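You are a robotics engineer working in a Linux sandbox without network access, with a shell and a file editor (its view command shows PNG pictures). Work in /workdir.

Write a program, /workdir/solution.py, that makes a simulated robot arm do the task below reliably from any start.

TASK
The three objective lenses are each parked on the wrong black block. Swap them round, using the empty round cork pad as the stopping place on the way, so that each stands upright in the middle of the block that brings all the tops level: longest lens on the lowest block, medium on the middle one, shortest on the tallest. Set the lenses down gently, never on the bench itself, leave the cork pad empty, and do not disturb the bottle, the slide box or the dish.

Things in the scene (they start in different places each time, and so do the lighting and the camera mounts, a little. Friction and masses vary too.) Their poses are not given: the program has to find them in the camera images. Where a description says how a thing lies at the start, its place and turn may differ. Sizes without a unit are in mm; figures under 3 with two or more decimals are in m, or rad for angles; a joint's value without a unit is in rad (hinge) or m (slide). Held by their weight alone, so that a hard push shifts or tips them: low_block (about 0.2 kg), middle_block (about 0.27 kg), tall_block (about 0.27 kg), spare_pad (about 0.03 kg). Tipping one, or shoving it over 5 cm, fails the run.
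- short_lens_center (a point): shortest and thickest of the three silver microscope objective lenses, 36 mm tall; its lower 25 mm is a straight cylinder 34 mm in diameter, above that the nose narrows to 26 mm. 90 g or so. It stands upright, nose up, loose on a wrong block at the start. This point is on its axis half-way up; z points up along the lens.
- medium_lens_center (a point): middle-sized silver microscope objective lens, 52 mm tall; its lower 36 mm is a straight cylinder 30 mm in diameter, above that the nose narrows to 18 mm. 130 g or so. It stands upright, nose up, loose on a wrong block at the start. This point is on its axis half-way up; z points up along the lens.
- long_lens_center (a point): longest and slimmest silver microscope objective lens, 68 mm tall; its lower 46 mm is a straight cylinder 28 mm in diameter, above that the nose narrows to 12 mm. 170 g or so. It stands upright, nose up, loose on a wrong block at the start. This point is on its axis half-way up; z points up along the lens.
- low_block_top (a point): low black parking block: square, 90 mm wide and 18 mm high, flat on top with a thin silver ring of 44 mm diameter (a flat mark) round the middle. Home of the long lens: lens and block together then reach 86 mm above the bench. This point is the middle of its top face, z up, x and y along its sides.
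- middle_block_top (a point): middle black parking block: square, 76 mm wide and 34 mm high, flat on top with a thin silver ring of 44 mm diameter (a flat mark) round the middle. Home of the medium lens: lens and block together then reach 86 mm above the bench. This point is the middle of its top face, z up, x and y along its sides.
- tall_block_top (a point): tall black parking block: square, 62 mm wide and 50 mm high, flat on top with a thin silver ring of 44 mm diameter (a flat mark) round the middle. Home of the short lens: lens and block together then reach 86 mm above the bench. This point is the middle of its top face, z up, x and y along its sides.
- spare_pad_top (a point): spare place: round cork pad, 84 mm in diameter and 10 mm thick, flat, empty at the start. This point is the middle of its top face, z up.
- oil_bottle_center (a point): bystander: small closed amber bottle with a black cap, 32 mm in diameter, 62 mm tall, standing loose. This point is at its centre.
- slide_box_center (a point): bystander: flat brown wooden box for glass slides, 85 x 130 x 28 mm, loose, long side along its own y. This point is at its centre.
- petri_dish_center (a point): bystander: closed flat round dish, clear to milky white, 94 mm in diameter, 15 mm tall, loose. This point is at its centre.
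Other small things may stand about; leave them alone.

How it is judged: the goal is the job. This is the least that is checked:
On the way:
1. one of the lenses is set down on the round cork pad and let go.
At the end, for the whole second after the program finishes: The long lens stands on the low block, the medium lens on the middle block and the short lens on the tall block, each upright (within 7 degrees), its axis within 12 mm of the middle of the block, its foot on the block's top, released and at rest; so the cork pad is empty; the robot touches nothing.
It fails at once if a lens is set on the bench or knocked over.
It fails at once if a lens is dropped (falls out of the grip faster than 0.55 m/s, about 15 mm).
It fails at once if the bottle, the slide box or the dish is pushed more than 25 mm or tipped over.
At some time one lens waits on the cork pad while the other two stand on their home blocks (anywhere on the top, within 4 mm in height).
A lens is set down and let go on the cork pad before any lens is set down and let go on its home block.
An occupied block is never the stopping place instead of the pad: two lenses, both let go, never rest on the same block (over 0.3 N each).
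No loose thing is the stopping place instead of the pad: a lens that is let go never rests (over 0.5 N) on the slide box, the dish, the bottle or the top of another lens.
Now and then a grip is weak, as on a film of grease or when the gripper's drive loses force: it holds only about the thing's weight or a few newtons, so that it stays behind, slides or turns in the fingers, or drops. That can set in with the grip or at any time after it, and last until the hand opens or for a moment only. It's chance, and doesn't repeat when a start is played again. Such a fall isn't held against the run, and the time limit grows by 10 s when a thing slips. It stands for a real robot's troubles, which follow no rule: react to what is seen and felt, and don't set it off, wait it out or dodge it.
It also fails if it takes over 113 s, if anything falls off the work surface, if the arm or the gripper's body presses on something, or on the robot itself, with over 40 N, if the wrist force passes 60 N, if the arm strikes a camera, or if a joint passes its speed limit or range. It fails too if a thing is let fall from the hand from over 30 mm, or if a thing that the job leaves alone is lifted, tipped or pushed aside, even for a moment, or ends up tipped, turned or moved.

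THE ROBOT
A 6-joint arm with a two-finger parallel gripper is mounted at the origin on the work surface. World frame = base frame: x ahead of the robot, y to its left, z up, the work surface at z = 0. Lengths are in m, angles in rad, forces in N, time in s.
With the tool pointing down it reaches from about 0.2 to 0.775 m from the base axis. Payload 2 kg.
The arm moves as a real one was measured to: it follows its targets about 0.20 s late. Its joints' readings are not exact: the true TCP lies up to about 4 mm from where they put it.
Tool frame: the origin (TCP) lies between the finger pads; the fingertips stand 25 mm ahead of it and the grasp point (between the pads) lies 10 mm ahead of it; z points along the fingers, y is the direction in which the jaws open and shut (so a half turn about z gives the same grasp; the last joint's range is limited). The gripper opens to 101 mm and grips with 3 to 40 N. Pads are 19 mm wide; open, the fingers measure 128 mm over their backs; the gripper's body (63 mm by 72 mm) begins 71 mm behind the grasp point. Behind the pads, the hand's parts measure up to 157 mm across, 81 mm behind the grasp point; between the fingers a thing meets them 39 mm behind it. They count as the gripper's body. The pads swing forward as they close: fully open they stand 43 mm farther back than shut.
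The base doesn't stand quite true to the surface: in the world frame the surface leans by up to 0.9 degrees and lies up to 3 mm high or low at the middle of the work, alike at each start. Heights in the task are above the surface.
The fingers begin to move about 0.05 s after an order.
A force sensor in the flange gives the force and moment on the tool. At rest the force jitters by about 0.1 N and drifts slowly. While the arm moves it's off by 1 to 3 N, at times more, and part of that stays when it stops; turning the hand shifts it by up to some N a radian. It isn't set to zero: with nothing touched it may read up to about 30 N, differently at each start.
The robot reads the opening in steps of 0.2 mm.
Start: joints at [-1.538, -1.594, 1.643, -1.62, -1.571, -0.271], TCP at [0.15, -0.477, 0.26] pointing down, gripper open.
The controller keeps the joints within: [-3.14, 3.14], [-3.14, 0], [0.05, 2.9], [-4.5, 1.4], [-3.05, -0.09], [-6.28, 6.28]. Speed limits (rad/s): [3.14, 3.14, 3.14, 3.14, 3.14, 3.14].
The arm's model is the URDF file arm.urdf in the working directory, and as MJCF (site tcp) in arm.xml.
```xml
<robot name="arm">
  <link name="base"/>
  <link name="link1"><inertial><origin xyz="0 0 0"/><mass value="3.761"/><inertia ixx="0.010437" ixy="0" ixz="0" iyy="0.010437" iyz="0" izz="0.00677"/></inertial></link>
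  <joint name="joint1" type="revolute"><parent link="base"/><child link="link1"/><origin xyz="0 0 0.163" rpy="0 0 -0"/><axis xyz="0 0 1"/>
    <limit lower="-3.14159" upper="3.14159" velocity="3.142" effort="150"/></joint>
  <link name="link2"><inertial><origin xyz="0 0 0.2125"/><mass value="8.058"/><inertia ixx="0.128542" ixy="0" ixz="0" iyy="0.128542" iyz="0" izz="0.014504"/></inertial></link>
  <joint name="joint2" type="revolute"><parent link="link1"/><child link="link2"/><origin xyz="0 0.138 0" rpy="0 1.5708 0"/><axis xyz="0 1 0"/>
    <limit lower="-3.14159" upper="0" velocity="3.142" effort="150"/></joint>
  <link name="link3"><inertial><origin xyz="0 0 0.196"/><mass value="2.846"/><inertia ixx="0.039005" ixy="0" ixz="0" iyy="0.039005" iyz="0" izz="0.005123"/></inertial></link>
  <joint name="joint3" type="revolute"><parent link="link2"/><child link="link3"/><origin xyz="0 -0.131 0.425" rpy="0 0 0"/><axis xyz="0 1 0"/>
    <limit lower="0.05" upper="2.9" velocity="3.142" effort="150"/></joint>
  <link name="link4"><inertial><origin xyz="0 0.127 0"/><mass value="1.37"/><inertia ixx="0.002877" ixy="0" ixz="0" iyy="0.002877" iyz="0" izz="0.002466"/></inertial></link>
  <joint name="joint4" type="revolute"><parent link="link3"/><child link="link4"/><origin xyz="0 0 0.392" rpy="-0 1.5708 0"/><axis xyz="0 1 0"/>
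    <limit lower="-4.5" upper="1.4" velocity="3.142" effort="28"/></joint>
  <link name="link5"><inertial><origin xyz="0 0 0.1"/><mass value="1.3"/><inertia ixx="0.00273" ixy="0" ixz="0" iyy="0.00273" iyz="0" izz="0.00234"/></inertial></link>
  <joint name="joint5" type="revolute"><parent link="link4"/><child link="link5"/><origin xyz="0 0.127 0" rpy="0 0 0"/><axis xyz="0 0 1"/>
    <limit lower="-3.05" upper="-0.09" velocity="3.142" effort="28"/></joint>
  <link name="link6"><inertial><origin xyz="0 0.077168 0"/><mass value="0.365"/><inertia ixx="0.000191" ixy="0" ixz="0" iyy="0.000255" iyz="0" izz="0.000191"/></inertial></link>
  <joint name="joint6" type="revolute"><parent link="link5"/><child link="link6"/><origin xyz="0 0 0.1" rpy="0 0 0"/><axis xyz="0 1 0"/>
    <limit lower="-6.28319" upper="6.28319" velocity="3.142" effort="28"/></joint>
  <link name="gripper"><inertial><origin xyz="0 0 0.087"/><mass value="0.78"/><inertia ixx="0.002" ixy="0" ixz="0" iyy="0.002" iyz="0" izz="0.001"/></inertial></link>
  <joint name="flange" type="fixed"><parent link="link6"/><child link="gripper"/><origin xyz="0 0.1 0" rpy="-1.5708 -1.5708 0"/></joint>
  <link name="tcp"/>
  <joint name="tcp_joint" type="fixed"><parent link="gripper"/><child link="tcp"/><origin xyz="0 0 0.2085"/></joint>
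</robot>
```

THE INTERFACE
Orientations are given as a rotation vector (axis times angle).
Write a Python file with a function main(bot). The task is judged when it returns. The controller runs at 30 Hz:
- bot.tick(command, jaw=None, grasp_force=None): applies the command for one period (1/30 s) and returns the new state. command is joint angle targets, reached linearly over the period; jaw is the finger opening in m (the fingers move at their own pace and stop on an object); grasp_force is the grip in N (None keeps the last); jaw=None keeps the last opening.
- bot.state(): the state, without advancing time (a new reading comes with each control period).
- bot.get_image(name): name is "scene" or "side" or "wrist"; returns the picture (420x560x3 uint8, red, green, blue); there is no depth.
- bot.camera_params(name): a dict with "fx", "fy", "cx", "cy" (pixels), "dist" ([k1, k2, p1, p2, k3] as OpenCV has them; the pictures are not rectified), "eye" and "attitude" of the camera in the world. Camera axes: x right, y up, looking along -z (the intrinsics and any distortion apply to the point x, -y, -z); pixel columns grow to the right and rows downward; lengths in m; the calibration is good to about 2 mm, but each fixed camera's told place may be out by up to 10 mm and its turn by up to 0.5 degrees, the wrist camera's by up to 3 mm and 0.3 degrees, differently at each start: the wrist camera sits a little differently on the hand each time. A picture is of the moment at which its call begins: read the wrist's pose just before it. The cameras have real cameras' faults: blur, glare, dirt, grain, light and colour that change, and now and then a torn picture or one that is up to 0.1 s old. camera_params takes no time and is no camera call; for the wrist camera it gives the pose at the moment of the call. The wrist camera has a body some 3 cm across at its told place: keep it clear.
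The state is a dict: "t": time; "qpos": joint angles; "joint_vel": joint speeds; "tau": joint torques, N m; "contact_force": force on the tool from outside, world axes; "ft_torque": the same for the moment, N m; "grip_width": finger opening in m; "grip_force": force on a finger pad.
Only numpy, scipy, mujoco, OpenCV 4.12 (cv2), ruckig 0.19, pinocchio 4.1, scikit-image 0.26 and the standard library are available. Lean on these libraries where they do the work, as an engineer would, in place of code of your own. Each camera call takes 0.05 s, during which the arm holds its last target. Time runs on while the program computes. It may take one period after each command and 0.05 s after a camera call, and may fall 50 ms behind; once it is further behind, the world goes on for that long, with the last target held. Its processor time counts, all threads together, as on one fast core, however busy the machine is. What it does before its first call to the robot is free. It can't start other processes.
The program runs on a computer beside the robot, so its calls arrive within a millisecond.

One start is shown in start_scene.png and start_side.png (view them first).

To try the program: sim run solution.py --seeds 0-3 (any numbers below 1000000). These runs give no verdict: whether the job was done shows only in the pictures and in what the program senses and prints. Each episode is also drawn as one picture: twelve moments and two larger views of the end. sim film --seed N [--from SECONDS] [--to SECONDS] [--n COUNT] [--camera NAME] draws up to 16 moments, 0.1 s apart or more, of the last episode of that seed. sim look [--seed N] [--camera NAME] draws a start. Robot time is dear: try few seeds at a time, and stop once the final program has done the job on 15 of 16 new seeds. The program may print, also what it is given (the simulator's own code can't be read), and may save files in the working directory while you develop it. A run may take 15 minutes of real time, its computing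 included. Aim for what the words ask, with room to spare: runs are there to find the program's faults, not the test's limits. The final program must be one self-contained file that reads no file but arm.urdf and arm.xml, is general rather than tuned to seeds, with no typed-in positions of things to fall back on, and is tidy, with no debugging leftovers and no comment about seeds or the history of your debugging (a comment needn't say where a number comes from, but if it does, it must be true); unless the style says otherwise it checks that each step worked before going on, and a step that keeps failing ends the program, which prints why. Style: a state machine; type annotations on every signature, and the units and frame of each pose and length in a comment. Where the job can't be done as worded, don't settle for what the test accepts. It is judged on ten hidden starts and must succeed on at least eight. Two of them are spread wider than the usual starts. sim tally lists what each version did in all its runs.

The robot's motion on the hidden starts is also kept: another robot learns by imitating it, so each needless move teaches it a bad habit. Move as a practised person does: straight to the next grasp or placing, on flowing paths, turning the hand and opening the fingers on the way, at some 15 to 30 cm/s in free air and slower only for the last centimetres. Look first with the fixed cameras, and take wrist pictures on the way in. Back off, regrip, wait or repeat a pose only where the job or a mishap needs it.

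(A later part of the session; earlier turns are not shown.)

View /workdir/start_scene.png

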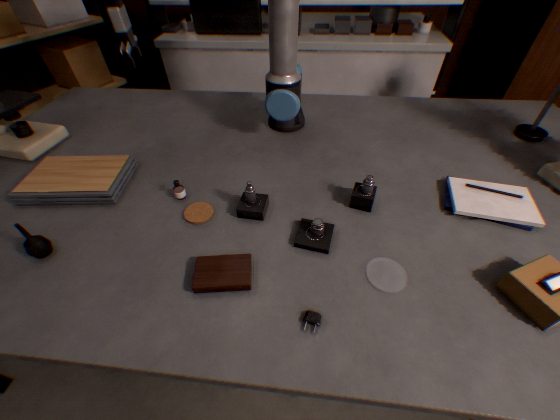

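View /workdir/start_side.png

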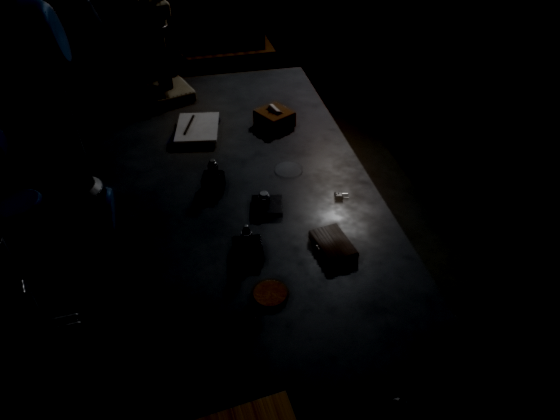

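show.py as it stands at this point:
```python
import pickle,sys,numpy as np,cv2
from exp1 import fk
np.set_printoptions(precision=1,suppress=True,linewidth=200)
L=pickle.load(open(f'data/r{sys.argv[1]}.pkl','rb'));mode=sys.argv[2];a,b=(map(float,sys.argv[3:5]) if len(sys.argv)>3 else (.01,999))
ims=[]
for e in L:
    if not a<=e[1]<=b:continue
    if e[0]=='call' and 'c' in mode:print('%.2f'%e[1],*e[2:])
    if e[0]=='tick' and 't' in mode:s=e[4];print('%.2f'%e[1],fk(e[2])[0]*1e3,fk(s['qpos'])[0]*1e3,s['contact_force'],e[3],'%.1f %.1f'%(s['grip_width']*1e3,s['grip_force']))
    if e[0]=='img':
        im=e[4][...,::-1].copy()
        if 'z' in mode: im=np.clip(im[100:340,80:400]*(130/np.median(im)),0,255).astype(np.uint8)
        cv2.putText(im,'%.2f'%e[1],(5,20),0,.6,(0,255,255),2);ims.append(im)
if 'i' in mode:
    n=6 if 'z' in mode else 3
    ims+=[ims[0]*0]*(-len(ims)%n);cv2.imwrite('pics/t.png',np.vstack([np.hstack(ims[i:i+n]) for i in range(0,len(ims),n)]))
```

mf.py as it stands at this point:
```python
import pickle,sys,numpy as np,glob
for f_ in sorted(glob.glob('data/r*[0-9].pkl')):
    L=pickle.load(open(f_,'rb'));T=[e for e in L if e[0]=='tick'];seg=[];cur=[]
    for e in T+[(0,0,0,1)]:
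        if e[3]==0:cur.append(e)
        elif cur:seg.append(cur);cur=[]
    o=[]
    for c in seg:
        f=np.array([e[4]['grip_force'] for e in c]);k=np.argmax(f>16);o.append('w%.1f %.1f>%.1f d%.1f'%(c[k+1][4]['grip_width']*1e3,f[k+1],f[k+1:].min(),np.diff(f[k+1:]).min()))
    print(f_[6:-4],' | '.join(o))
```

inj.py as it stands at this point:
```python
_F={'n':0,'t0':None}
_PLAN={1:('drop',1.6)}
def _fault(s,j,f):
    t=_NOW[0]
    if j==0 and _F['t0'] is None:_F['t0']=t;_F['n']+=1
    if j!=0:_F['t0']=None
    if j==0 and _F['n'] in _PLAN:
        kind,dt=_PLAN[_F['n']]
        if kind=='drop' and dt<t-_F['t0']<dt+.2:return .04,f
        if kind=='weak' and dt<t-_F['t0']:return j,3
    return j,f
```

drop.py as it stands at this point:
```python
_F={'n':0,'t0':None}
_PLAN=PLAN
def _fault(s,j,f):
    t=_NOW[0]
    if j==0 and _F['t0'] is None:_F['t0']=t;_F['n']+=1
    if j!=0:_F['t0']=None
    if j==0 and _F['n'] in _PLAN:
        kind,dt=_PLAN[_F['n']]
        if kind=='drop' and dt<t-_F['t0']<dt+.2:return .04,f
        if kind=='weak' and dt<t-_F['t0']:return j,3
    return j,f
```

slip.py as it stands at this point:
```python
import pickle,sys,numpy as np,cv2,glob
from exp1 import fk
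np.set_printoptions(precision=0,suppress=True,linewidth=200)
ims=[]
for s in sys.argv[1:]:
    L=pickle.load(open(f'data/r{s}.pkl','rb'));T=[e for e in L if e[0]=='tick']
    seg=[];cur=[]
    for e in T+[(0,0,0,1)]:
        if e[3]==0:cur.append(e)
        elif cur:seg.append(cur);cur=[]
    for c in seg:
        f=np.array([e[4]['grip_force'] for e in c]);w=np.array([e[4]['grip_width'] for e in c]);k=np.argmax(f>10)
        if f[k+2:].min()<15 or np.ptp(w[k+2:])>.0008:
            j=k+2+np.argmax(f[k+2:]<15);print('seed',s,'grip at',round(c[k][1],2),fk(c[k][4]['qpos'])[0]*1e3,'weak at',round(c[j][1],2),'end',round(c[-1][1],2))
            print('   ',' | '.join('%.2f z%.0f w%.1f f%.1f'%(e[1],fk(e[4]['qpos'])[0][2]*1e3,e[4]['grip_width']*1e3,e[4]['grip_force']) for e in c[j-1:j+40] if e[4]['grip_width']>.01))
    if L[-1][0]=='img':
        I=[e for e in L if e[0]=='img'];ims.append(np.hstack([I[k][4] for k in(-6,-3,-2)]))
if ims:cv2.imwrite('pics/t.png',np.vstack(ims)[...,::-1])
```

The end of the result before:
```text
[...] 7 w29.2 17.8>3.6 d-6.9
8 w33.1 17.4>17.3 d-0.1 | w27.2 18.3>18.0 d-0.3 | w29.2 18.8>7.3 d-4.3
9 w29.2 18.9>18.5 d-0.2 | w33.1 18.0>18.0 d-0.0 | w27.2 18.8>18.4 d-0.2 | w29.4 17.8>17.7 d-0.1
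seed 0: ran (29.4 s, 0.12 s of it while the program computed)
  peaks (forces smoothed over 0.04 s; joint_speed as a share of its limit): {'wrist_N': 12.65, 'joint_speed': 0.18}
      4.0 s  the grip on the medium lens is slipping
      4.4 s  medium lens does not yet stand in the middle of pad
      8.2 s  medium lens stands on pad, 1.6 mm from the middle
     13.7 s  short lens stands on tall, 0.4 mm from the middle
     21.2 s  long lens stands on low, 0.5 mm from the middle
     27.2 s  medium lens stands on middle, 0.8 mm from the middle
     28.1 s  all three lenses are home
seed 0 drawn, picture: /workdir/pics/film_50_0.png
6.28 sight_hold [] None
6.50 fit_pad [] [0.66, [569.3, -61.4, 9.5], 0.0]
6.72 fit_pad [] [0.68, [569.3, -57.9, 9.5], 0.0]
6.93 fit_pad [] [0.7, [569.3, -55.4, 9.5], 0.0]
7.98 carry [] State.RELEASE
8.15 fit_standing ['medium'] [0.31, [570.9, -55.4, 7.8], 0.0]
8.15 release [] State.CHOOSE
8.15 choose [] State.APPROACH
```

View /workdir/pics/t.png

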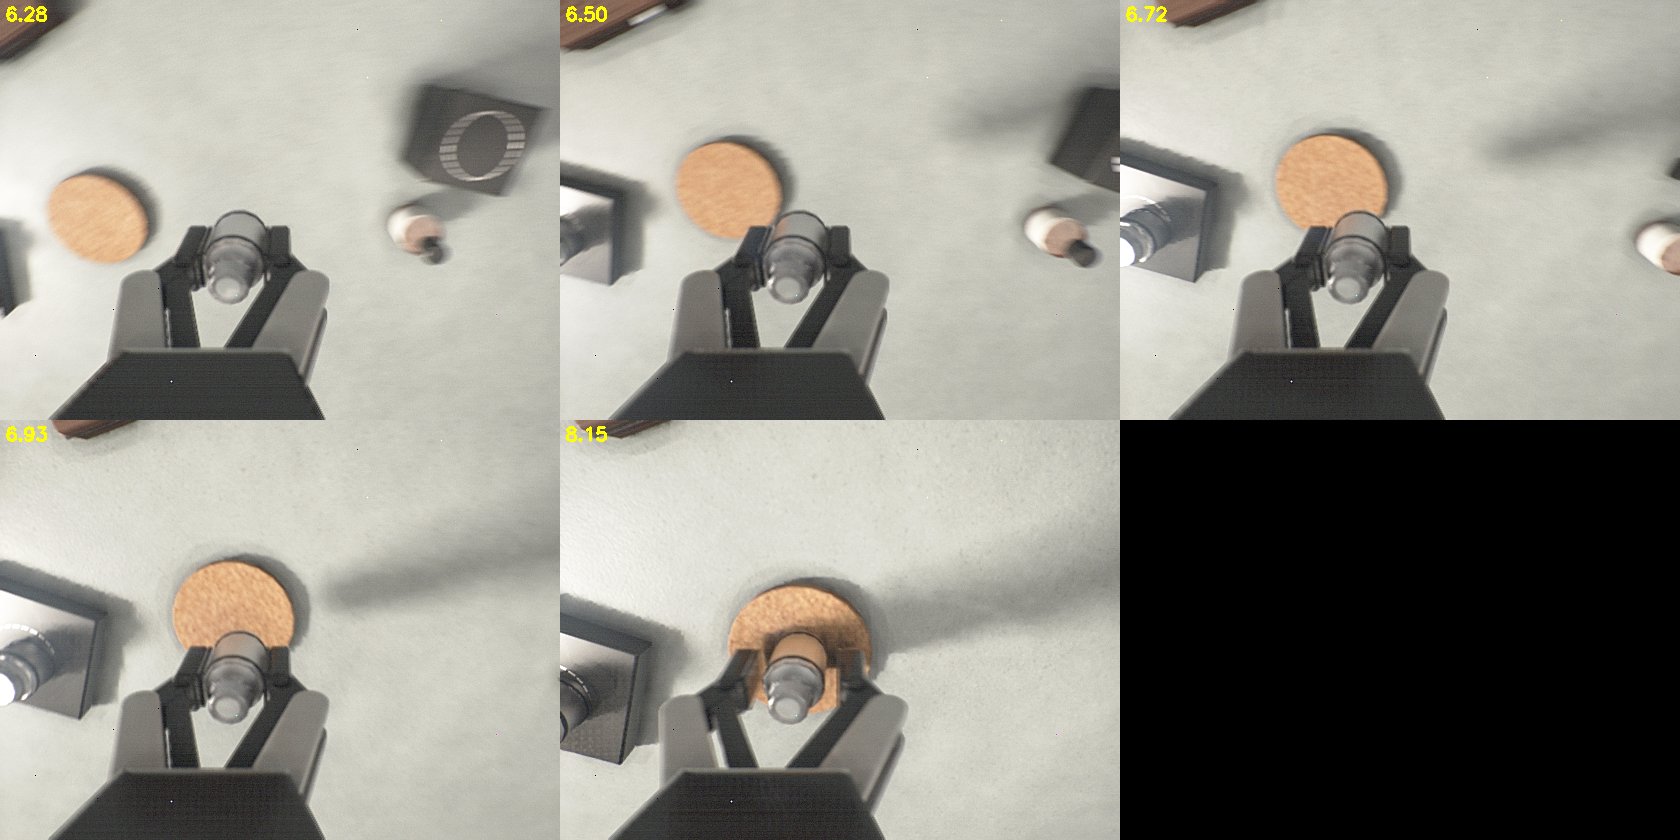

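```bash
cd /workdir; python show.py 11 tc 11.2 15 | awk 'NR%2==0 || /State|fit|sight/' | cut -c1-130; sed -i "s/    if j==0 and _F\['n'\] in _PLAN:/    if j!=0 and _F.get('last',9)<.9:_F['n']-=1;_F['last']=9\n    if j==0:_F['last']=t-_F['t0']-.2\n&/" drop.py; . ./inj.sh; inj 0 "{1:('drop',1.6)}"; python show.py 0d ci 4.9 9 | head -40
```

View /workdir/pics/t.png

```text
11.25 [498.1 228.6 123.7] [498.4 232.3 124. ] [-9.1  8.5 -8.8] 0.062 62.0 0.0
11.32 [498.  229.9 121.6] [498.3 230.6 124. ] [-9.   8.7 -8.3] 0.062 62.0 0.0
11.32 fit_block ['middle'] [0.86, [499.1, 225.5, 31.8], -0.36]
11.32 fit_standing ['long'] [0.54, [497.9, 230.7, 31.8], 0.0]
11.43 [497.9 230.6 116.3] [498.2 229.8 123. ] [-9.5  8.8 -8.4] 0.062 62.0 0.0
11.50 [497.9 230.7 107.9] [498.1 230.1 121.5] [-9.   8.9 -8. ] 0.062 62.0 0.0
11.57 [497.9 230.7  98. ] [498.2 230.3 118. ] [-9.5  9.3 -7.8] 0.062 62.0 0.0
11.63 [497.9 230.7  88.5] [498.2 230.5 112.2] [-8.7  9.2 -7.5] 0.062 62.0 0.0
11.70 [497.9 230.7  81.1] [498.2 230.6 104.8] [-8.8  8.6 -8.6] 0.062 62.0 0.0
11.77 [497.9 230.7  77. ] [498.1 230.6  96.7] [-8.7  9.3 -8.2] 0.062 62.0 0.0
11.83 [497.9 230.7  75.8] [498.  230.6  89.3] [-8.5  8.7 -8.6] 0.062 62.0 0.0
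11.90 [497.9 230.7  75.7] [497.9 230.6  83.8] [-9.2  9.  -8.7] 0.062 62.0 0.0
11.97 [497.9 230.7  75.8] [497.8 230.6  80.2] [-9.6  8.9 -8.1] 0.062 62.0 0.0
11.97 approach [] State.GRIP
12.00 [497.9 230.7  75.8] [497.9 230.6  79.1] [-9.   9.3 -8.1] 0.0 62.0 0.0
12.07 [497.9 230.7  75.7] [497.8 230.6  77.5] [-9.3  9.4 -8.7] 0.0 57.0 0.0
12.13 [497.9 230.7  75.8] [497.8 230.7  76.7] [-8.9  9.  -8.4] 0.0 48.5 0.0
12.20 [497.9 230.7  75.7] [497.8 230.7  76.2] [-9.1  8.7 -8.3] 0.0 40.0 0.0
12.27 [497.9 230.7  75.7] [497.9 230.7  76. ] [-9.2  8.8 -8.3] 0.0 31.6 0.0
12.33 [497.9 230.7  75.8] [498.  230.7  76.1] [-9.8  8.5 -4.5] 0.0 27.2 18.2
12.37 grip [] State.CARRY
12.43 [497.9 230.7  76. ] [498.  230.7  76.1] [-10.1   8.8  -3.9] 0.0 27.2 18.2
12.50 [497.9 230.7  78.1] [498.  230.7  76.1] [-9.7  8.7 -5.6] 0.0 27.2 18.2
12.57 [497.9 230.7  83.5] [497.8 230.7  76.3] [ -9.1   8.5 -11.1] 0.0 27.2 18.2
12.63 [497.9 230.7  92.3] [497.7 230.6  77.7] [ -9.3   9.  -10.9] 0.0 27.2 17.3
12.70 [497.9 230.6 104.2] [497.6 230.6  81.4] [ -9.1   8.5 -12.1] 0.0 27.0 19.6
12.77 [498.3 229.7 117.4] [497.6 230.6  87.7] [ -8.9   8.8 -11.9] 0.0 27.0 19.6
12.83 [499.6 226.1 130.7] [497.8 230.4  96.5] [ -9.4   9.2 -11.3] 0.0 27.0 19.6
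12.90 [502.4 219.  143.7] [498.4 229.5 107.3] [-10.1   9.1 -11.2] 0.0 27.0 19.6
12.97 [506.5 208.3 154.8] [499.6 227.  119.2] [ -9.1   9.7 -11.2] 0.0 27.0 19.6
13.03 [512.  194.1 162.6] [501.7 222.  131.3] [ -9.6   8.5 -10.1] 0.0 27.0 19.6
13.10 [518.5 177.5 166.9] [504.9 214.1 142.6] [-10.2   9.   -9.3] 0.0 27.0 19.6
13.17 [525.2 160.1 168.2] [509.3 203.2 151.9] [-9.1  9.7 -9. ] 0.0 27.0 19.6
13.23 [532.  142.7 168.3] [514.6 189.7 158.7] [-10.6   9.9  -9.5] 0.0 27.0 19.6
13.30 [538.7 125.3 168.3] [520.5 174.6 162.9] [ -9.6   8.8 -10. ] 0.0 27.0 19.6
13.37 [545.5 107.9 168.3] [526.8 158.4 165.4] [ -9.2   9.2 -10.8] 0.0 27.0 19.6
13.43 [552.2  90.5 168.3] [533.3 141.7 166.7] [ -8.6   9.3 -10.7] 0.0 27.0 19.6
13.50 [559.   73.1 168.3] [539.9 124.6 167.4] [-9.7  8.1 -9.2] 0.0 27.0 19.6
13.57 [565.7  55.7 168.3] [546.6 107.4 167.7] [-10.    7.5  -9.7] 0.0 27.0 19.6
13.63 [572.5  38.3 168.3] [553.3  90.2 168. ] [-10.1   8.1 -10.8] 0.0 27.0 19.6
13.70 [579.2  20.9 168. ] [560.   72.8 168.1] [-10.1   8.6 -10.4] 0.0 27.0 19.6
13.77 [585.9   3.5 166. ] [566.8  55.5 168.1] [ -9.6   9.1 -10.3] 0.0 27.0 19.6
13.77 sight_hold [] None
13.85 [589.2  -5.  163.7] [575.   34.2 167.6] [ -8.7   7.4 -10.2] 0.0 27.0 19.6
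13.92 [595.3 -20.7 156.6] [580.3  20.2 166.6] [ -9.2   8.8 -10.1] 0.0 27.0 19.6
13.98 [600.2 -33.2 146.1] [585.4   6.8 164.3] [-9.2  9.  -9.6] 0.0 27.0 19.6
14.05 [603.6 -42.1 133.3] [590.8  -6.8 159.5] [-10.6   8.5  -8.5] 0.0 27.0 19.6
14.12 [605.7 -47.5 120. ] [595.6 -19.5 151.9] [-9.6  8.1 -9.8] 0.0 27.0 19.6
14.18 [606.5 -49.6 106.7] [599.6 -30.1 141.9] [ -9.3   7.2 -10.2] 0.0 27.0 19.6
14.25 [606.7 -49.9  93.4] [602.6 -38.1 130.4] [ -9.1   7.6 -10.1] 0.0 27.0 19.6
14.32 [606.7 -49.9  81.3] [604.6 -43.3 118.1] [ -8.9   7.2 -10.9] 0.0 27.0 19.6
14.38 [606.7 -49.9  72.1] [605.7 -46.4 105.4] [ -9.9   7.2 -11.2] 0.0 27.0 19.6
14.45 [606.7 -49.9  66.5] [606.2 -48.1  93.5] [ -9.4   8.2 -10.6] 0.0 27.0 19.6
14.52 [606.7 -49.9  63.9] [606.4 -49.   83.2] [ -9.3   7.5 -11. ] 0.0 27.0 19.6
14.58 [606.7 -49.9  63. ] [606.4 -49.4  75.3] [ -9.6   7.9 -11. ] 0.0 27.0 19.6
14.65 [606.7 -49.9  62.3] [606.4 -49.6  70. ] [ -9.7   8.5 -10.5] 0.0 27.0 19.6
14.72 [606.7 -49.9  61.5] [606.4 -49.7  66.6] [ -9.3   8.6 -10.6] 0.0 27.0 19.6
14.75 carry [] State.RELEASE
14.82 [606.7 -49.9  65.4] [607.2 -50.   65. ] [-8.7  8.8 -6.4] 0.062 28.3 0.0
14.88 [606.7 -49.9  65.4] [606.6 -49.9  64. ] [-9.7  8.8 -8.2] 0.062 36.3 0.0
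14.92 fit_standing ['long'] [0.36, [608.3, -48.2, 21.1], 0.0]
14.92 release [] State.CHOOSE
14.92 choose [] State.APPROACH
seed 0: ran (38.48 s, 1.29 s of it while the program computed)
  peaks (forces smoothed over 0.04 s; joint_speed as a share of its limit): {'wrist_N': 11.34, 'joint_speed': 0.64}
      5.2 s  the grip on the medium lens is slipping
      5.5 s  the grip on the medium lens is slipping
      5.7 s  medium lens has left the fingers
      8.6 s  medium lens does not yet stand in the middle of pad
     17.2 s  medium lens stands on pad, 3.1 mm from the middle
     22.8 s  short lens stands on tall, 0.6 mm from the middle
     30.5 s  long lens stands on low, 0.5 mm from the middle
     36.3 s  medium lens stands on middle, 0.3 mm from the middle
     37.2 s  all three lenses are home
seed 0 drawn, picture: /workdir/pics/film_51_0.png
5.23 carry [] State.SLIP
5.23 slip [] State.CARRY
5.43 sight_hold [] None
5.52 carry [] State.SLIP
5.52 slip [] State.CARRY
5.55 sight_hold [] None
5.67 carry [] State.SLIP
5.67 slip [] State.SEARCH
7.07 fit_pad [] [0.74, [570.3, -53.4, 9.5], 0.0]
7.07 fit_standing ['medium'] [0.21, [564.3, -84.2, 9.5], 0.0]
7.07 fit_lying ['medium'] [0.26, [541.1, -60.2, 24.5], -1.02]
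7.07 fit_standing ['medium'] [0.37, [573.4, -156.4, -0.5], 0.0]
7.07 fit_lying ['medium'] [0.36, [577.6, -172.6, 14.5], 1.5]
7.07 sight_loose [] True
8.22 fit_standing ['medium'] [0.35, [574.2, -151.6, -0.5], 0.0]
8.22 fit_lying ['medium'] [0.4, [572.1, -170.1, 14.5], 1.42]
8.22 sight_loose [] True
8.22 fit_standing ['medium'] [0.35, [574.6, -152.8, -0.5], 0.0]
8.22 fit_lying ['medium'] [0.4, [571.3, -171.4, 14.5], 1.39]
8.22 sight_loose [] True
8.22 search [] State.APPROACH
```

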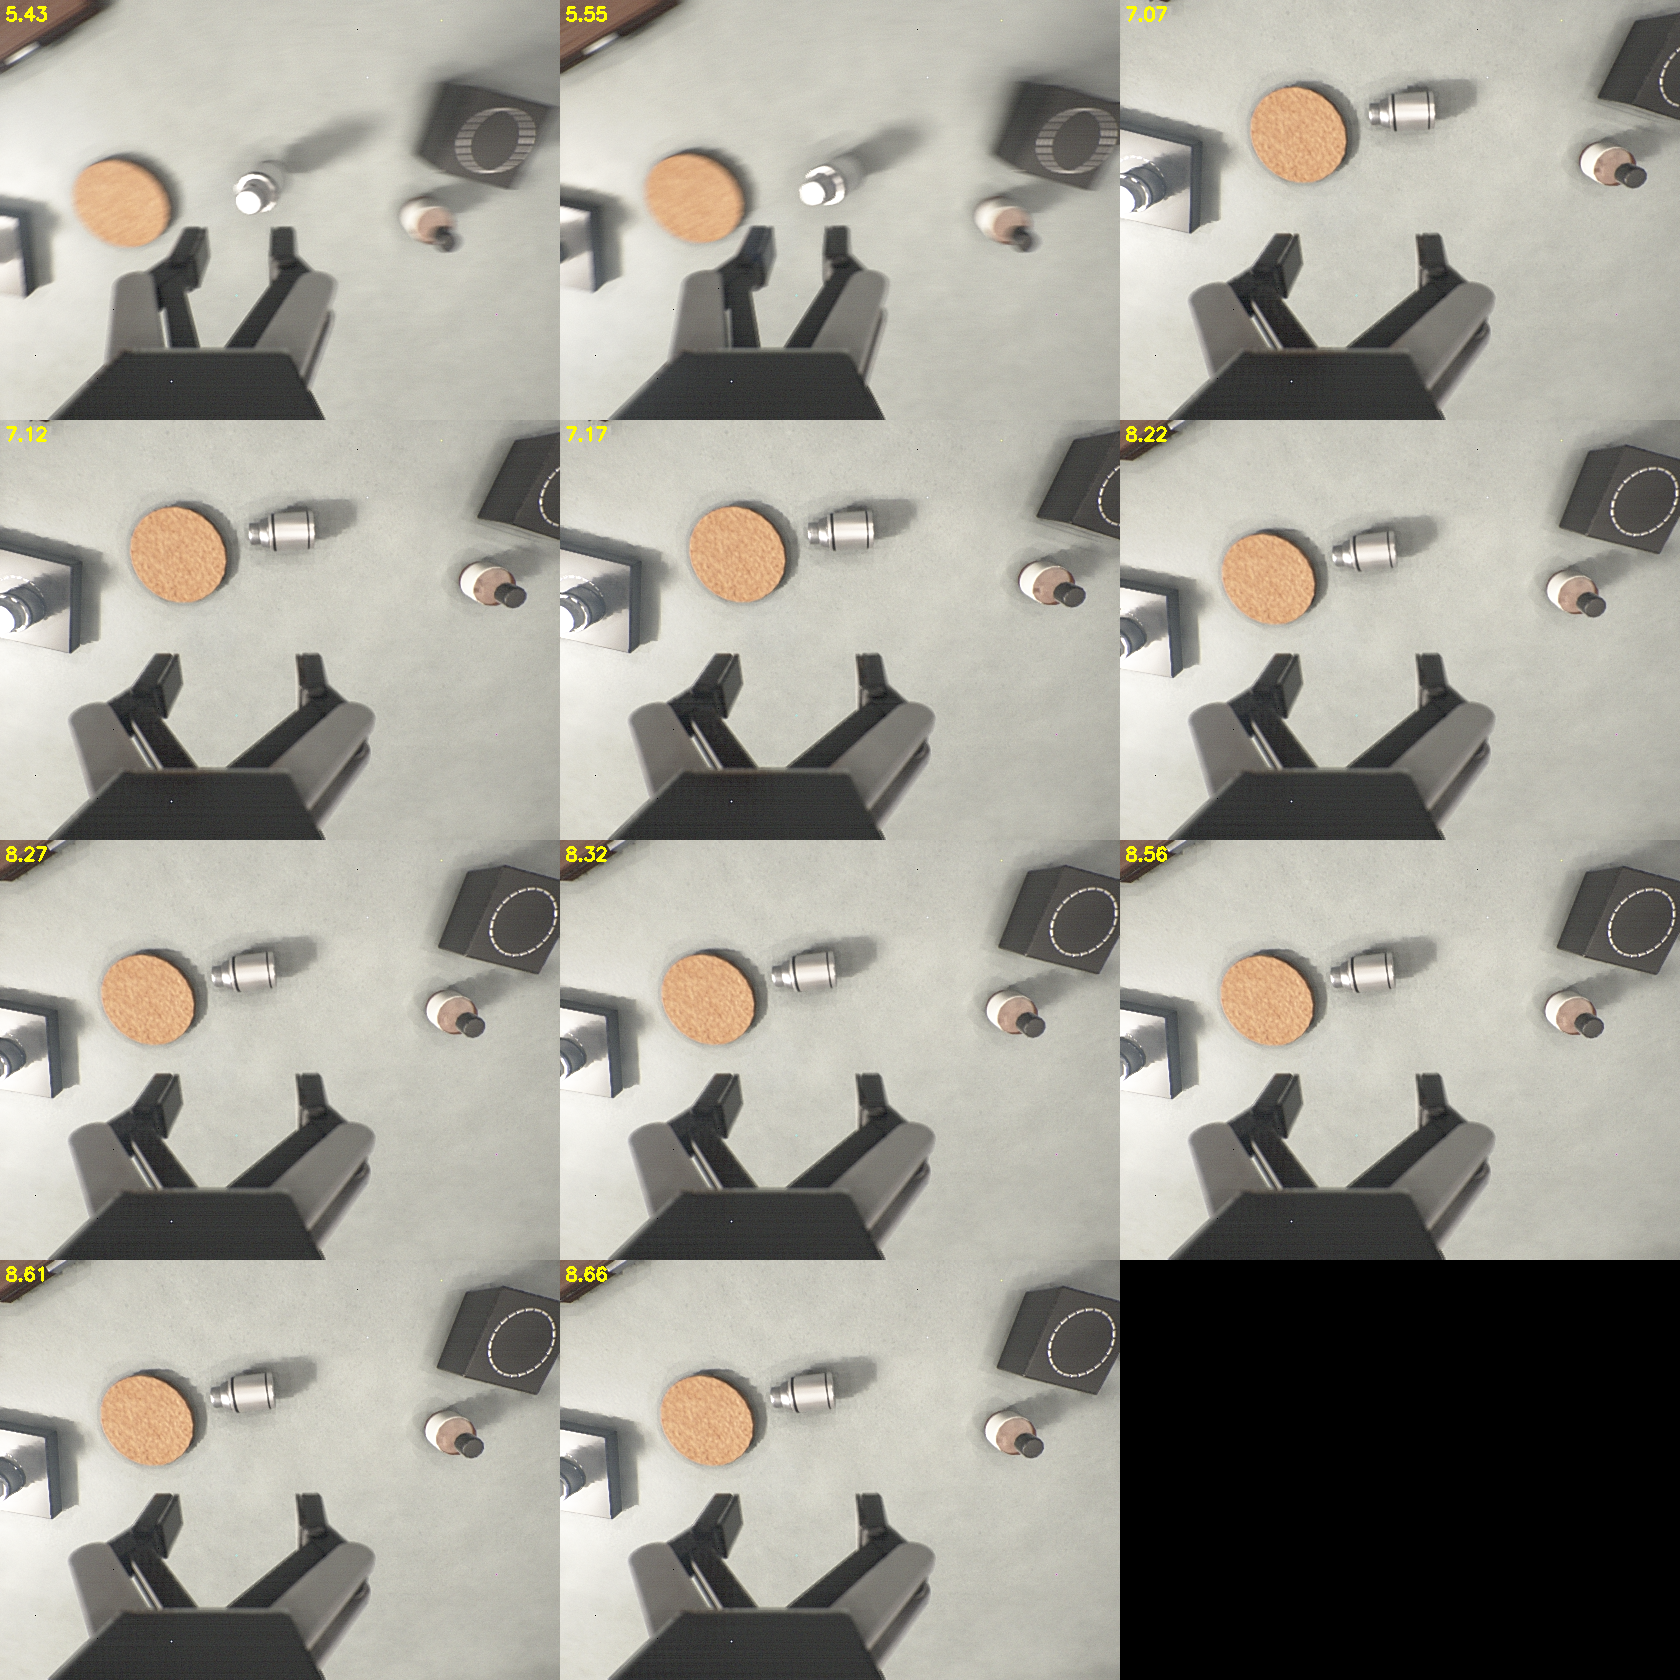

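```bash
cd /workdir; sed -i "s/o.append(.*/o.append('%.2f'%(np.maximum.accumulate(f[k+1:])-f[k+1:]).max())/" mf.py; python mf.py | tr '\n' ';'; echo; . ./inj.sh; inj 1 "{1:('drop',1.4),4:('drop',1.5)}"; inj 5 "{1:('drop',1.3),3:('drop',1.5)}"
```

```text
0 0.37 | 0.31 | 0.43 | 0.04;1 0.30 | 0.28 | 0.41 | 0.22;10 5.78 | 0.08 | 0.43 | 0.17 | 2.93;11 0.44 | 1.73 | 0.26 | 0.21;12 0.49 | 0.07 | 0.40 | 0.26;13 0.35 | 0.48 | 0.23 | 0.30;14 12.05 | 0.07 | 0.31 | 0.24;15 0.04 | 0.35 | 18.66;16 0.35 | 0.31 | 0.11 | 0.04;17 9.00;18 0.48 | 0.28 | 0.10 | 0.31;19 0.04 | 0.38 | 0.40 | 0.20;2 0.37 | 0.35 | 0.07 | 0.27;3 0.40 | 0.33 | 0.06 | 0.00;4 18.73;5 0.36 | 0.38 | 0.30 | 0.06;6 0.08 | 0.34 | 0.47 | 0.03;7 14.16;8 0.10 | 0.36 | 11.54;9 0.38 | 0.02 | 0.42 | 0.05;
seed 1: ran (44.91 s, 2.27 s of it while the program computed)
  peaks (forces smoothed over 0.04 s; joint_speed as a share of its limit): {'wrist_N': 41.36, 'joint_speed': 0.8}
      5.3 s  the grip on the long lens is slipping
      5.7 s  the grip on the long lens is slipping
      5.8 s  long lens has left the fingers
      8.9 s  long lens does not yet stand in the middle of pad
     11.4 s  the fingers did not close on the lens's barrel
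     13.6 s  long lens does not yet stand in the middle of pad
     21.9 s  long lens stands on pad, 4.0 mm from the middle
     28.6 s  medium lens stands on middle, 0.9 mm from the middle
     33.5 s  the grip on the short lens is slipping
     33.7 s  the grip on the short lens is slipping
     35.2 s  short lens stands on tall, 1.4 mm from the middle
     42.7 s  long lens stands on low, 0.4 mm from the middle
     43.6 s  all three lenses are home
seed 1 drawn, picture: /workdir/pics/film_52_1.png
seed 5: ran (45.4 s, 2.02 s of it while the program computed)
  peaks (forces smoothed over 0.04 s; joint_speed as a share of its limit): {'wrist_N': 12.5, 'joint_speed': 0.67}
      5.2 s  the grip on the short lens is slipping
      5.5 s  the grip on the short lens is slipping
      5.6 s  short lens has left the fingers
      8.2 s  short lens does not yet stand in the middle of pad
     10.4 s  the grip on the short lens is slipping
     10.8 s  short lens does not yet stand in the middle of pad
     13.3 s  short lens stands on pad, 1.2 mm from the middle
     18.0 s  the grip on the long lens is slipping
     18.4 s  the grip on the long lens is slipping
     18.5 s  long lens has left the fingers
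     21.2 s  long lens does not yet stand in the middle of low
     30.3 s  long lens stands on low, 2.3 mm from the middle
     36.6 s  medium lens stands on middle, 0.4 mm from the middle
     43.2 s  short lens stands on tall, 0.3 mm from the middle
     44.1 s  all three lenses are home
seed 5 drawn, picture: /workdir/pics/film_53_5.png
```

```bash
cd /workdir; python show.py 1d c 5 22; python show.py 1d t 10.7 11.6; python show.py 1d tc 33.4 35.3 | cut -c1-120; python - <<'E'
import pickle,numpy as np,cv2
ims=[]
for s in('0d','1d','5d'):
    L=pickle.load(open(f'data/r{s}.pkl','rb'));T=[e for e in L if e[0]=='tick']
    F=np.array([e[4]['contact_force'] for e in T]);F-=np.median(F,0);k=np.linalg.norm(F,axis=1).argmax();V=np.array([e[4]['joint_vel'] for e in T]);j=np.abs(V).max(1).argmax();print(s,T[k][1],F[k],T[j][1],V[j])
    t=0
    for e in L:
        if e[0]=='img':I=e
        if e[0]=='call' and e[2]=='search':
            im=cv2.resize(I[4][40:240,130:370,::-1],None,fx=2,fy=2);cv2.putText(im,s+' %.1f'%I[1],(5,20),0,.6,(0,255,255),2);ims.append(im)
ims+=[ims[0]*0]*(-len(ims)%4);cv2.imwrite('pics/t.png',np.vstack([np.hstack(ims[i:i+4]) for i in range(0,len(ims),4)]))
E
sim film --seed 1 --from 9 --to 22 --n 16
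```

View /workdir/pics/t.png

```text
5.26 sight_hold [] None
5.34 carry [] State.SLIP
5.34 slip [] State.CARRY
5.38 sight_hold [] None
5.59 fit_pad [] [0.62, [670.5, -251.4, 8.1], 0.0]
5.67 carry [] State.SLIP
5.67 slip [] State.CARRY
5.71 sight_hold [] None
5.79 carry [] State.SLIP
5.79 slip [] State.SEARCH
6.89 fit_pad [] [0.73, [673.0, -253.4, 8.1], 0.0]
6.89 fit_standing ['long'] [0.3, [710.2, -216.2, 8.1], 0.0]
6.89 fit_lying ['long'] [0.31, [641.3, -207.4, 22.1], -0.17]
6.89 fit_standing ['long'] [0.31, [687.0, -209.0, 0.0], 0.0]
6.89 fit_lying ['long'] [0.37, [665.1, -192.1, 14.0], -0.17]
6.89 sight_loose [] True
8.10 fit_pad [] [0.72, [672.0, -254.4, 8.1], 0.0]
8.10 fit_standing ['long'] [0.27, [680.0, -230.0, 8.1], 0.0]
8.10 fit_lying ['long'] [0.28, [643.2, -202.9, 22.1], -0.42]
8.10 fit_standing ['long'] [0.3, [680.6, -199.8, 0.0], 0.0]
8.10 fit_lying ['long'] [0.34, [664.1, -193.7, 14.0], -0.17]
8.10 sight_loose [] True
8.10 fit_pad [] [0.72, [672.5, -253.4, 8.1], 0.0]
8.10 fit_standing ['long'] [0.28, [680.9, -229.0, 8.1], 0.0]
8.10 fit_lying ['long'] [0.3, [642.6, -205.8, 22.1], -0.22]
8.10 fit_standing ['long'] [0.31, [681.4, -198.6, 0.0], 0.0]
8.10 fit_lying ['long'] [0.36, [662.5, -192.1, 14.0], -0.17]
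8.10 sight_loose [] True
8.10 fit_pad [] [0.72, [672.5, -253.4, 8.1], 0.0]
8.10 fit_standing ['long'] [0.27, [680.9, -229.0, 8.1], 0.0]
8.10 fit_lying ['long'] [0.3, [642.6, -205.8, 22.1], -0.22]
8.10 fit_standing ['long'] [0.31, [681.4, -198.6, 0.0], 0.0]
8.10 fit_lying ['long'] [0.36, [662.5, -192.1, 14.0], -0.17]
8.10 sight_loose [] True
8.10 search [] State.APPROACH
11.03 approach [] State.GRIP
11.36 grip [] State.SEARCH
13.16 fit_pad [] [0.71, [673.0, -255.9, 8.1], 0.0]
13.16 fit_standing ['long'] [0.25, [674.2, -229.9, 8.1], 0.0]
13.16 fit_lying ['long'] [0.24, [637.4, -254.3, 22.1], 0.0]
13.16 fit_standing ['long'] [0.34, [696.1, -199.7, 0.0], 0.0]
13.16 fit_lying ['long'] [0.46, [663.3, -187.9, 14.0], -0.17]
13.16 sight_loose [] True
13.16 fit_pad [] [0.71, [673.0, -255.9, 8.1], 0.0]
13.16 fit_standing ['long'] [0.25, [674.2, -229.9, 8.1], 0.0]
13.16 fit_lying ['long'] [0.24, [711.7, -221.9, 22.1], 3.06]
13.16 fit_standing ['long'] [0.34, [696.1, -199.7, 0.0], 0.0]
13.16 fit_lying ['long'] [0.46, [663.1, -187.9, 14.0], -0.17]
13.16 sight_loose [] True
13.16 search [] State.APPROACH
15.67 approach [] State.GRIP
15.90 grip [] State.CARRY
15.93 sight_hold [] None
16.15 fit_pad [] [0.4, [677.5, -247.4, 10.0], 0.0]
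19.00 carry [] State.RELEASE
19.17 release [] State.SEARCH
21.43 fit_pad [] [0.76, [673.5, -247.4, 10.0], 0.0]
21.43 fit_standing ['long'] [0.45, [677.1, -245.0, 10.0], 0.0]
21.43 fit_lying ['long'] [0.33, [639.9, -244.3, 24.0], -0.14]
21.43 fit_standing ['long'] [0.18, [621.6, -259.8, 0.0], 0.0]
21.43 fit_lying ['long'] [0.19, [606.3, -282.7, 14.0], -0.08]
21.43 sight_loose [] True
21.43 fit_pad [] [0.76, [673.5, -247.4, 10.0], 0.0]
21.43 fit_standing ['long'] [0.45, [676.7, -245.0, 10.0], 0.0]
21.43 fit_lying ['long'] [0.34, [640.9, -261.6, 24.0], 0.28]
21.43 fit_standing ['long'] [0.19, [621.6, -259.4, 0.0], 0.0]
21.43 fit_lying ['long'] [0.19, [672.6, -279.7, 14.0], 3.12]
21.43 sight_loose [] True
21.43 search [] State.CHOOSE
21.43 choose [] State.APPROACH
10.72 [ 693.9 -197.5   36.9] [ 694.4 -197.7   69.9] [ 5.2 -9.8 -8.8] 0.048 48.0 0.0
10.76 [ 693.9 -197.5   33.7] [ 694.4 -197.7   63.9] [ 4.7 -9.2 -9.3] 0.048 48.0 0.0
10.79 [ 693.9 -197.5   31.5] [ 694.4 -197.6   58.1] [ 4.8 -8.8 -8.6] 0.048 48.0 0.0
10.82 [ 693.9 -197.5   30.1] [ 694.3 -197.6   52.8] [ 4.7 -8.4 -8.5] 0.048 48.0 0.0
10.86 [ 693.9 -197.5   29.3] [ 694.2 -197.6   48. ] [ 5.  -8.9 -8.4] 0.048 48.0 0.0
10.89 [ 693.9 -197.5   29. ] [ 694.1 -197.5   43.9] [ 5.  -9.3 -9.1] 0.048 48.0 0.0
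10.93 [ 693.9 -197.5   29. ] [ 694.1 -197.5   40.4] [ 5.2 -9.8 -9.3] 0.048 48.0 0.0
10.96 [ 693.9 -197.5   29. ] [ 694.  -197.5   37.6] [ 5.1 -9.3 -8.1] 0.048 48.0 0.0
10.99 [ 693.9 -197.5   29. ] [ 693.9 -197.5   35.4] [ 5.6 -9.7 -8.7] 0.048 48.0 0.0
11.03 [ 693.9 -197.5   29. ] [ 693.9 -197.5   33.7] [ 5.1 -9.4 -8.7] 0.048 48.0 0.0
11.06 [ 693.9 -197.5   29. ] [ 693.9 -197.4   32.4] [ 4.8 -9.3 -8.1] 0.0 48.0 0.2
11.09 [ 693.9 -197.5   29. ] [ 693.9 -197.6   31.6] [  5.7 -14.6   5.8] 0.0 46.9 7.8
11.12 [ 693.9 -197.5   29. ] [ 694.  -198.4   31.8] [  3.4 -18.1  14.9] 0.0 43.3 11.7
11.16 [ 693.9 -197.5   29. ] [ 694.1 -199.1   32.3] [  2.4 -21.4  21.2] 0.0 39.4 14.5
11.19 [ 693.9 -197.5   29. ] [ 694.2 -199.7   32.8] [  3.3 -21.7  27.6] 0.0 35.3 17.5
11.22 [ 693.9 -197.5   29. ] [ 694.3 -200.1   33.3] [  1.3 -20.   25.4] 0.0 31.9 20.1
11.26 [ 693.9 -197.5   29. ] [ 694.3 -199.9   33.4] [  3.  -18.8  27.7] 0.062 31.6 21.2
11.29 [ 693.9 -197.5   29. ] [ 694.3 -199.8   33.3] [  3.7 -11.4  23.4] 0.062 32.8 16.3
11.32 [ 693.9 -197.5   29. ] [ 694.3 -198.7   32.8] [ 4.1 -1.8 19.7] 0.062 36.6 14.4
11.36 [ 693.9 -197.5   29. ] [ 694.4 -197.6   32.3] [ 6.5 -2.1 12.1] 0.062 40.8 10.5
11.39 [ 693.9 -197.5   29. ] [ 694.5 -197.2   31.6] [ 6.8 -5.2  4.9] 0.062 45.1 6.7
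11.43 [ 693.9 -197.5   29.3] [ 694.4 -197.1   31. ] [ 6.1 -7.6 -1.9] 0.062 49.3 3.4
11.46 [ 693.9 -197.5   30. ] [ 694.3 -197.2   30.3] [ 5.5 -9.5 -6.8] 0.062 53.4 0.7
11.49 [ 693.9 -197.5   31.4] [ 694.1 -197.3   29.7] [  5.5 -10.   -8.6] 0.062 57.6 0.0
11.53 [ 693.9 -197.5   33.6] [ 693.9 -197.4   29.5] [ 5.4 -9.8 -8.7] 0.062 61.4 0.0
11.56 [ 693.9 -197.5   36.7] [ 693.9 -197.4   29.6] [ 5.4 -9.7 -8.7] 0.062 61.9 0.0
11.59 [ 693.9 -197.5   40.7] [ 693.9 -197.4   30.1] [ 5.  -9.7 -8.9] 0.062 62.0 0.0
33.42 [647.4 167.   97.9] [634.5 208.3 107.5] [ 2.5 -6.5 -6.7] 0.04 33.1 18.8
33.46 [649.  162.1  97.2] [636.8 201.1 106. ] [ 3.7 -7.2 -6.1] 0.04 34.4 0.0
33.46 carry [] State.SLIP
33.46 slip [] State.CARRY
33.49 [650.3 158.1  97. ] [639.1 194.1 104.4] [ 3.  -7.1 -5.8] 0.04 38.2 0.0
33.49 sight_hold [] None
33.58 [651.1 155.   97.3] [644.1 178.3 100.9] [ 3.2 -7.8 -6.7] 0.04 40.0 0.0
33.61 [651.7 152.7  98.2] [645.7 173.3  99.9] [ 3.3 -8.  -6.2] 0.0 40.0 0.0
33.64 [652.2 151.3  99.3] [647.  169.1  99.2] [ 4.  -8.  -5.8] 0.0 38.8 0.0
33.67 [652.6 150.6 100.3] [648.  165.5  98.7] [ 4.1 -5.5 -5.5] 0.0 35.0 0.3
33.71 [652.8 150.4 101.2] [649.  162.3  98.6] [ 4.  -6.8 -6.8] 0.0 30.8 0.2
33.71 carry [] State.SLIP
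33.71 slip [] State.CARRY
33.74 [652.9 150.3 101.7] [649.9 159.6  98.9] [ 2.4 -5.2 -0. ] 0.0 27.5 25.7
33.74 sight_hold [] [[-0.2, -1.0, 47.5], 0.0]
33.83 [652.9 150.3 101.6] [651.3 154.8  99.8] [ 3.7 -7.6 -7.3] 0.0 27.0 32.5
33.86 [652.9 150.3 101.3] [651.7 153.6 100.2] [ 3.6 -7.4 -7.7] 0.0 27.0 32.5
33.89 [652.9 150.3 100.9] [652.  152.7 100.5] [ 3.4 -8.1 -7.2] 0.0 27.0 32.5
33.92 [652.9 150.3 100.5] [652.3 152.1 100.7] [ 3.  -7.6 -7. ] 0.0 27.0 32.5
33.96 [652.9 150.3 100.2] [652.4 151.6 100.8] [ 3.6 -8.1 -7.3] 0.0 27.0 32.5
33.99 [652.9 150.3  99.8] [652.6 151.3 100.8] [ 3.9 -8.3 -7. ] 0.0 27.0 32.5
34.02 [652.9 150.3  99.4] [652.6 151.  100.7] [ 3.7 -8.2 -7.5] 0.0 27.0 32.5
34.06 [652.9 150.3  99.1] [652.7 150.8 100.6] [ 3.8 -7.7 -7.1] 0.0 27.0 32.5
34.09 [652.9 150.3  98.7] [652.7 150.7 100.4] [ 3.5 -7.8 -7.1] 0.0 27.0 32.5
34.12 [652.9 150.3  98.3] [652.8 150.6 100.1] [ 3.6 -7.9 -7.3] 0.0 27.0 32.5
34.16 [652.9 150.3  98. ] [652.8 150.5  99.8] [ 3.3 -7.6 -7.3] 0.0 27.0 32.5
34.19 [652.9 150.3  97.6] [652.8 150.5  99.5] [ 3.3 -7.6 -7.2] 0.0 27.0 32.5
34.23 [652.9 150.3  97.2] [652.8 150.4  99.2] [ 2.1 -7.3 -1.4] 0.0 27.0 33.1
34.26 [652.9 150.3  98.9] [652.9 150.4  99.1] [ 1.6 -7.7  0.6] 0.0 27.0 33.3
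34.29 [652.9 150.3  98.9] [653.  150.4  99.1] [ 1.2 -7.7  2.4] 0.0 27.0 33.5
34.33 [652.9 150.3  98.9] [653.1 150.4  99.1] [ 1.4 -7.7  1.3] 0.0 27.0 33.4
34.36 [652.9 150.3  98.9] [653.1 150.4  99.1] [ 1.6 -7.7  0.2] 0.0 27.0 33.3
34.39 [652.9 150.3  98.9] [653.1 150.4  99.1] [ 2.  -7.6 -0.9] 0.0 27.0 33.2
34.42 [652.9 150.3  98.9] [653.1 150.4  99.2] [ 2.4 -7.6 -1.6] 0.0 27.0 33.1
34.46 [652.9 150.3  98.9] [653.1 150.4  99.2] [ 2.6 -7.6 -2. ] 0.0 27.0 33.0
34.49 [652.9 150.3  98.9] [653.1 150.4  99.2] [ 2.6 -7.6 -2.5] 0.0 27.0 33.0
34.52 [652.9 150.3  98.9] [653.1 150.4  99.2] [ 2.9 -7.5 -2.7] 0.0 27.0 32.9
34.56 [652.9 150.3  98.9] [653.1 150.4  99.2] [ 3.  -7.6 -2.8] 0.0 27.0 32.9
34.59 [652.9 150.3  98.9] [653.1 150.4  99.2] [ 3.2 -7.5 -2.9] 0.0 27.0 32.9
34.62 [652.9 150.3  98.9] [653.1 150.4  99.2] [ 3.2 -7.4 -3. ] 0.0 27.0 32.9
34.62 carry [] State.RELEASE
34.66 [652.9 150.3  99.2] [653.1 150.4  99.2] [ 3.5 -7.5 -3.1] 0.062 27.0 32.7
34.69 [652.9 150.3  99.2] [653.  150.4  99.2] [ 2.9 -7.8 -6.4] 0.062 28.6 11.2
34.73 [652.9 150.3  99.2] [652.9 150.4  99. ] [ 3.1 -8.  -6.3] 0.062 32.0 0.0
34.76 [652.9 150.3  99.2] [652.9 150.3  99. ] [ 3.1 -8.1 -6.2] 0.062 36.3 0.0
34.79 [652.9 150.3  99.2] [652.9 150.3  99. ] [ 3.3 -7.9 -6.1] 0.062 40.5 0.0
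34.83 [652.9 150.3  99.2] [652.9 150.3  99.1] [ 3.4 -7.9 -6.3] 0.062 44.7 0.0
34.86 [652.9 150.3  99.2] [652.9 150.3  99.1] [ 3.4 -7.9 -6.1] 0.062 49.0 0.0
34.89 [652.9 150.3  99.2] [652.9 150.3  99.1] [ 3.3 -7.9 -6.1] 0.062 53.2 0.0
34.92 [652.9 150.3  99.2] [652.9 150.3  99.1] [ 3.4 -7.8 -6.2] 0.062 57.5 0.0
34.96 [652.9 150.3  99.2] [652.9 150.3  99.1] [ 3.4 -8.  -6. ] 0.062 61.2 0.0
34.99 [652.9 150.3  99.2] [652.9 150.3  99.2] [ 3.4 -8.  -6.2] 0.062 61.9 0.0
35.02 [652.9 150.3  99.2] [652.9 150.3  99.2] [ 3.3 -7.9 -6.1] 0.062 62.0 0.0
35.06 [652.9 150.3  99.2] [652.9 150.3  99.2] [ 3.4 -7.8 -6.3] 0.062 62.0 0.0
35.09 [652.9 150.3  99.2] [652.9 150.3  99.2] [ 3.3 -7.8 -6.2] 0.062 62.0 0.0
35.12 [652.9 150.3  99.2] [652.9 150.3  99.2] [ 3.4 -7.8 -6.2] 0.062 62.0 0.0
35.16 [652.9 150.3  99.2] [652.9 150.3  99.2] [ 3.3 -7.8 -6.1] 0.062 62.0 0.0
35.16 fit_standing ['short'] [0.61, [651.3, 150.0, 48.3], 0.0]
35.16 release [] State.CHOOSE
35.16 choose [] State.APPROACH
35.24 [652.9 150.3  99.2] [652.9 150.3  99.2] [ 3.3 -7.8 -6.1] 0.062 62.0 0.0
35.27 [652.9 150.3  99.5] [652.9 150.3  99.2] [ 3.4 -7.8 -6. ] 0.062 62.0 0.0
0d 14.3917 [ 2.14698374  0.10687715 17.48662907] 10.075 [ 0.60247085  0.54581678 -0.43864116  0.48541654 -1.26853653  2.01778252]
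1d 15.9 [-0.90568456 -4.7024845  40.0029984 ] 17.8667 [-0.16130588  0.61142814  0.69653673 -2.50092245  0.23486084  0.23245111]
5d 13.1833 [-4.67768998  2.42190572 15.57928863] 29.0583 [ 0.28432366  0.20668797 -1.09297797  2.04846516 -0.50557072  0.0474998 ]
picture: /workdir/pics/part_0_1.png
```

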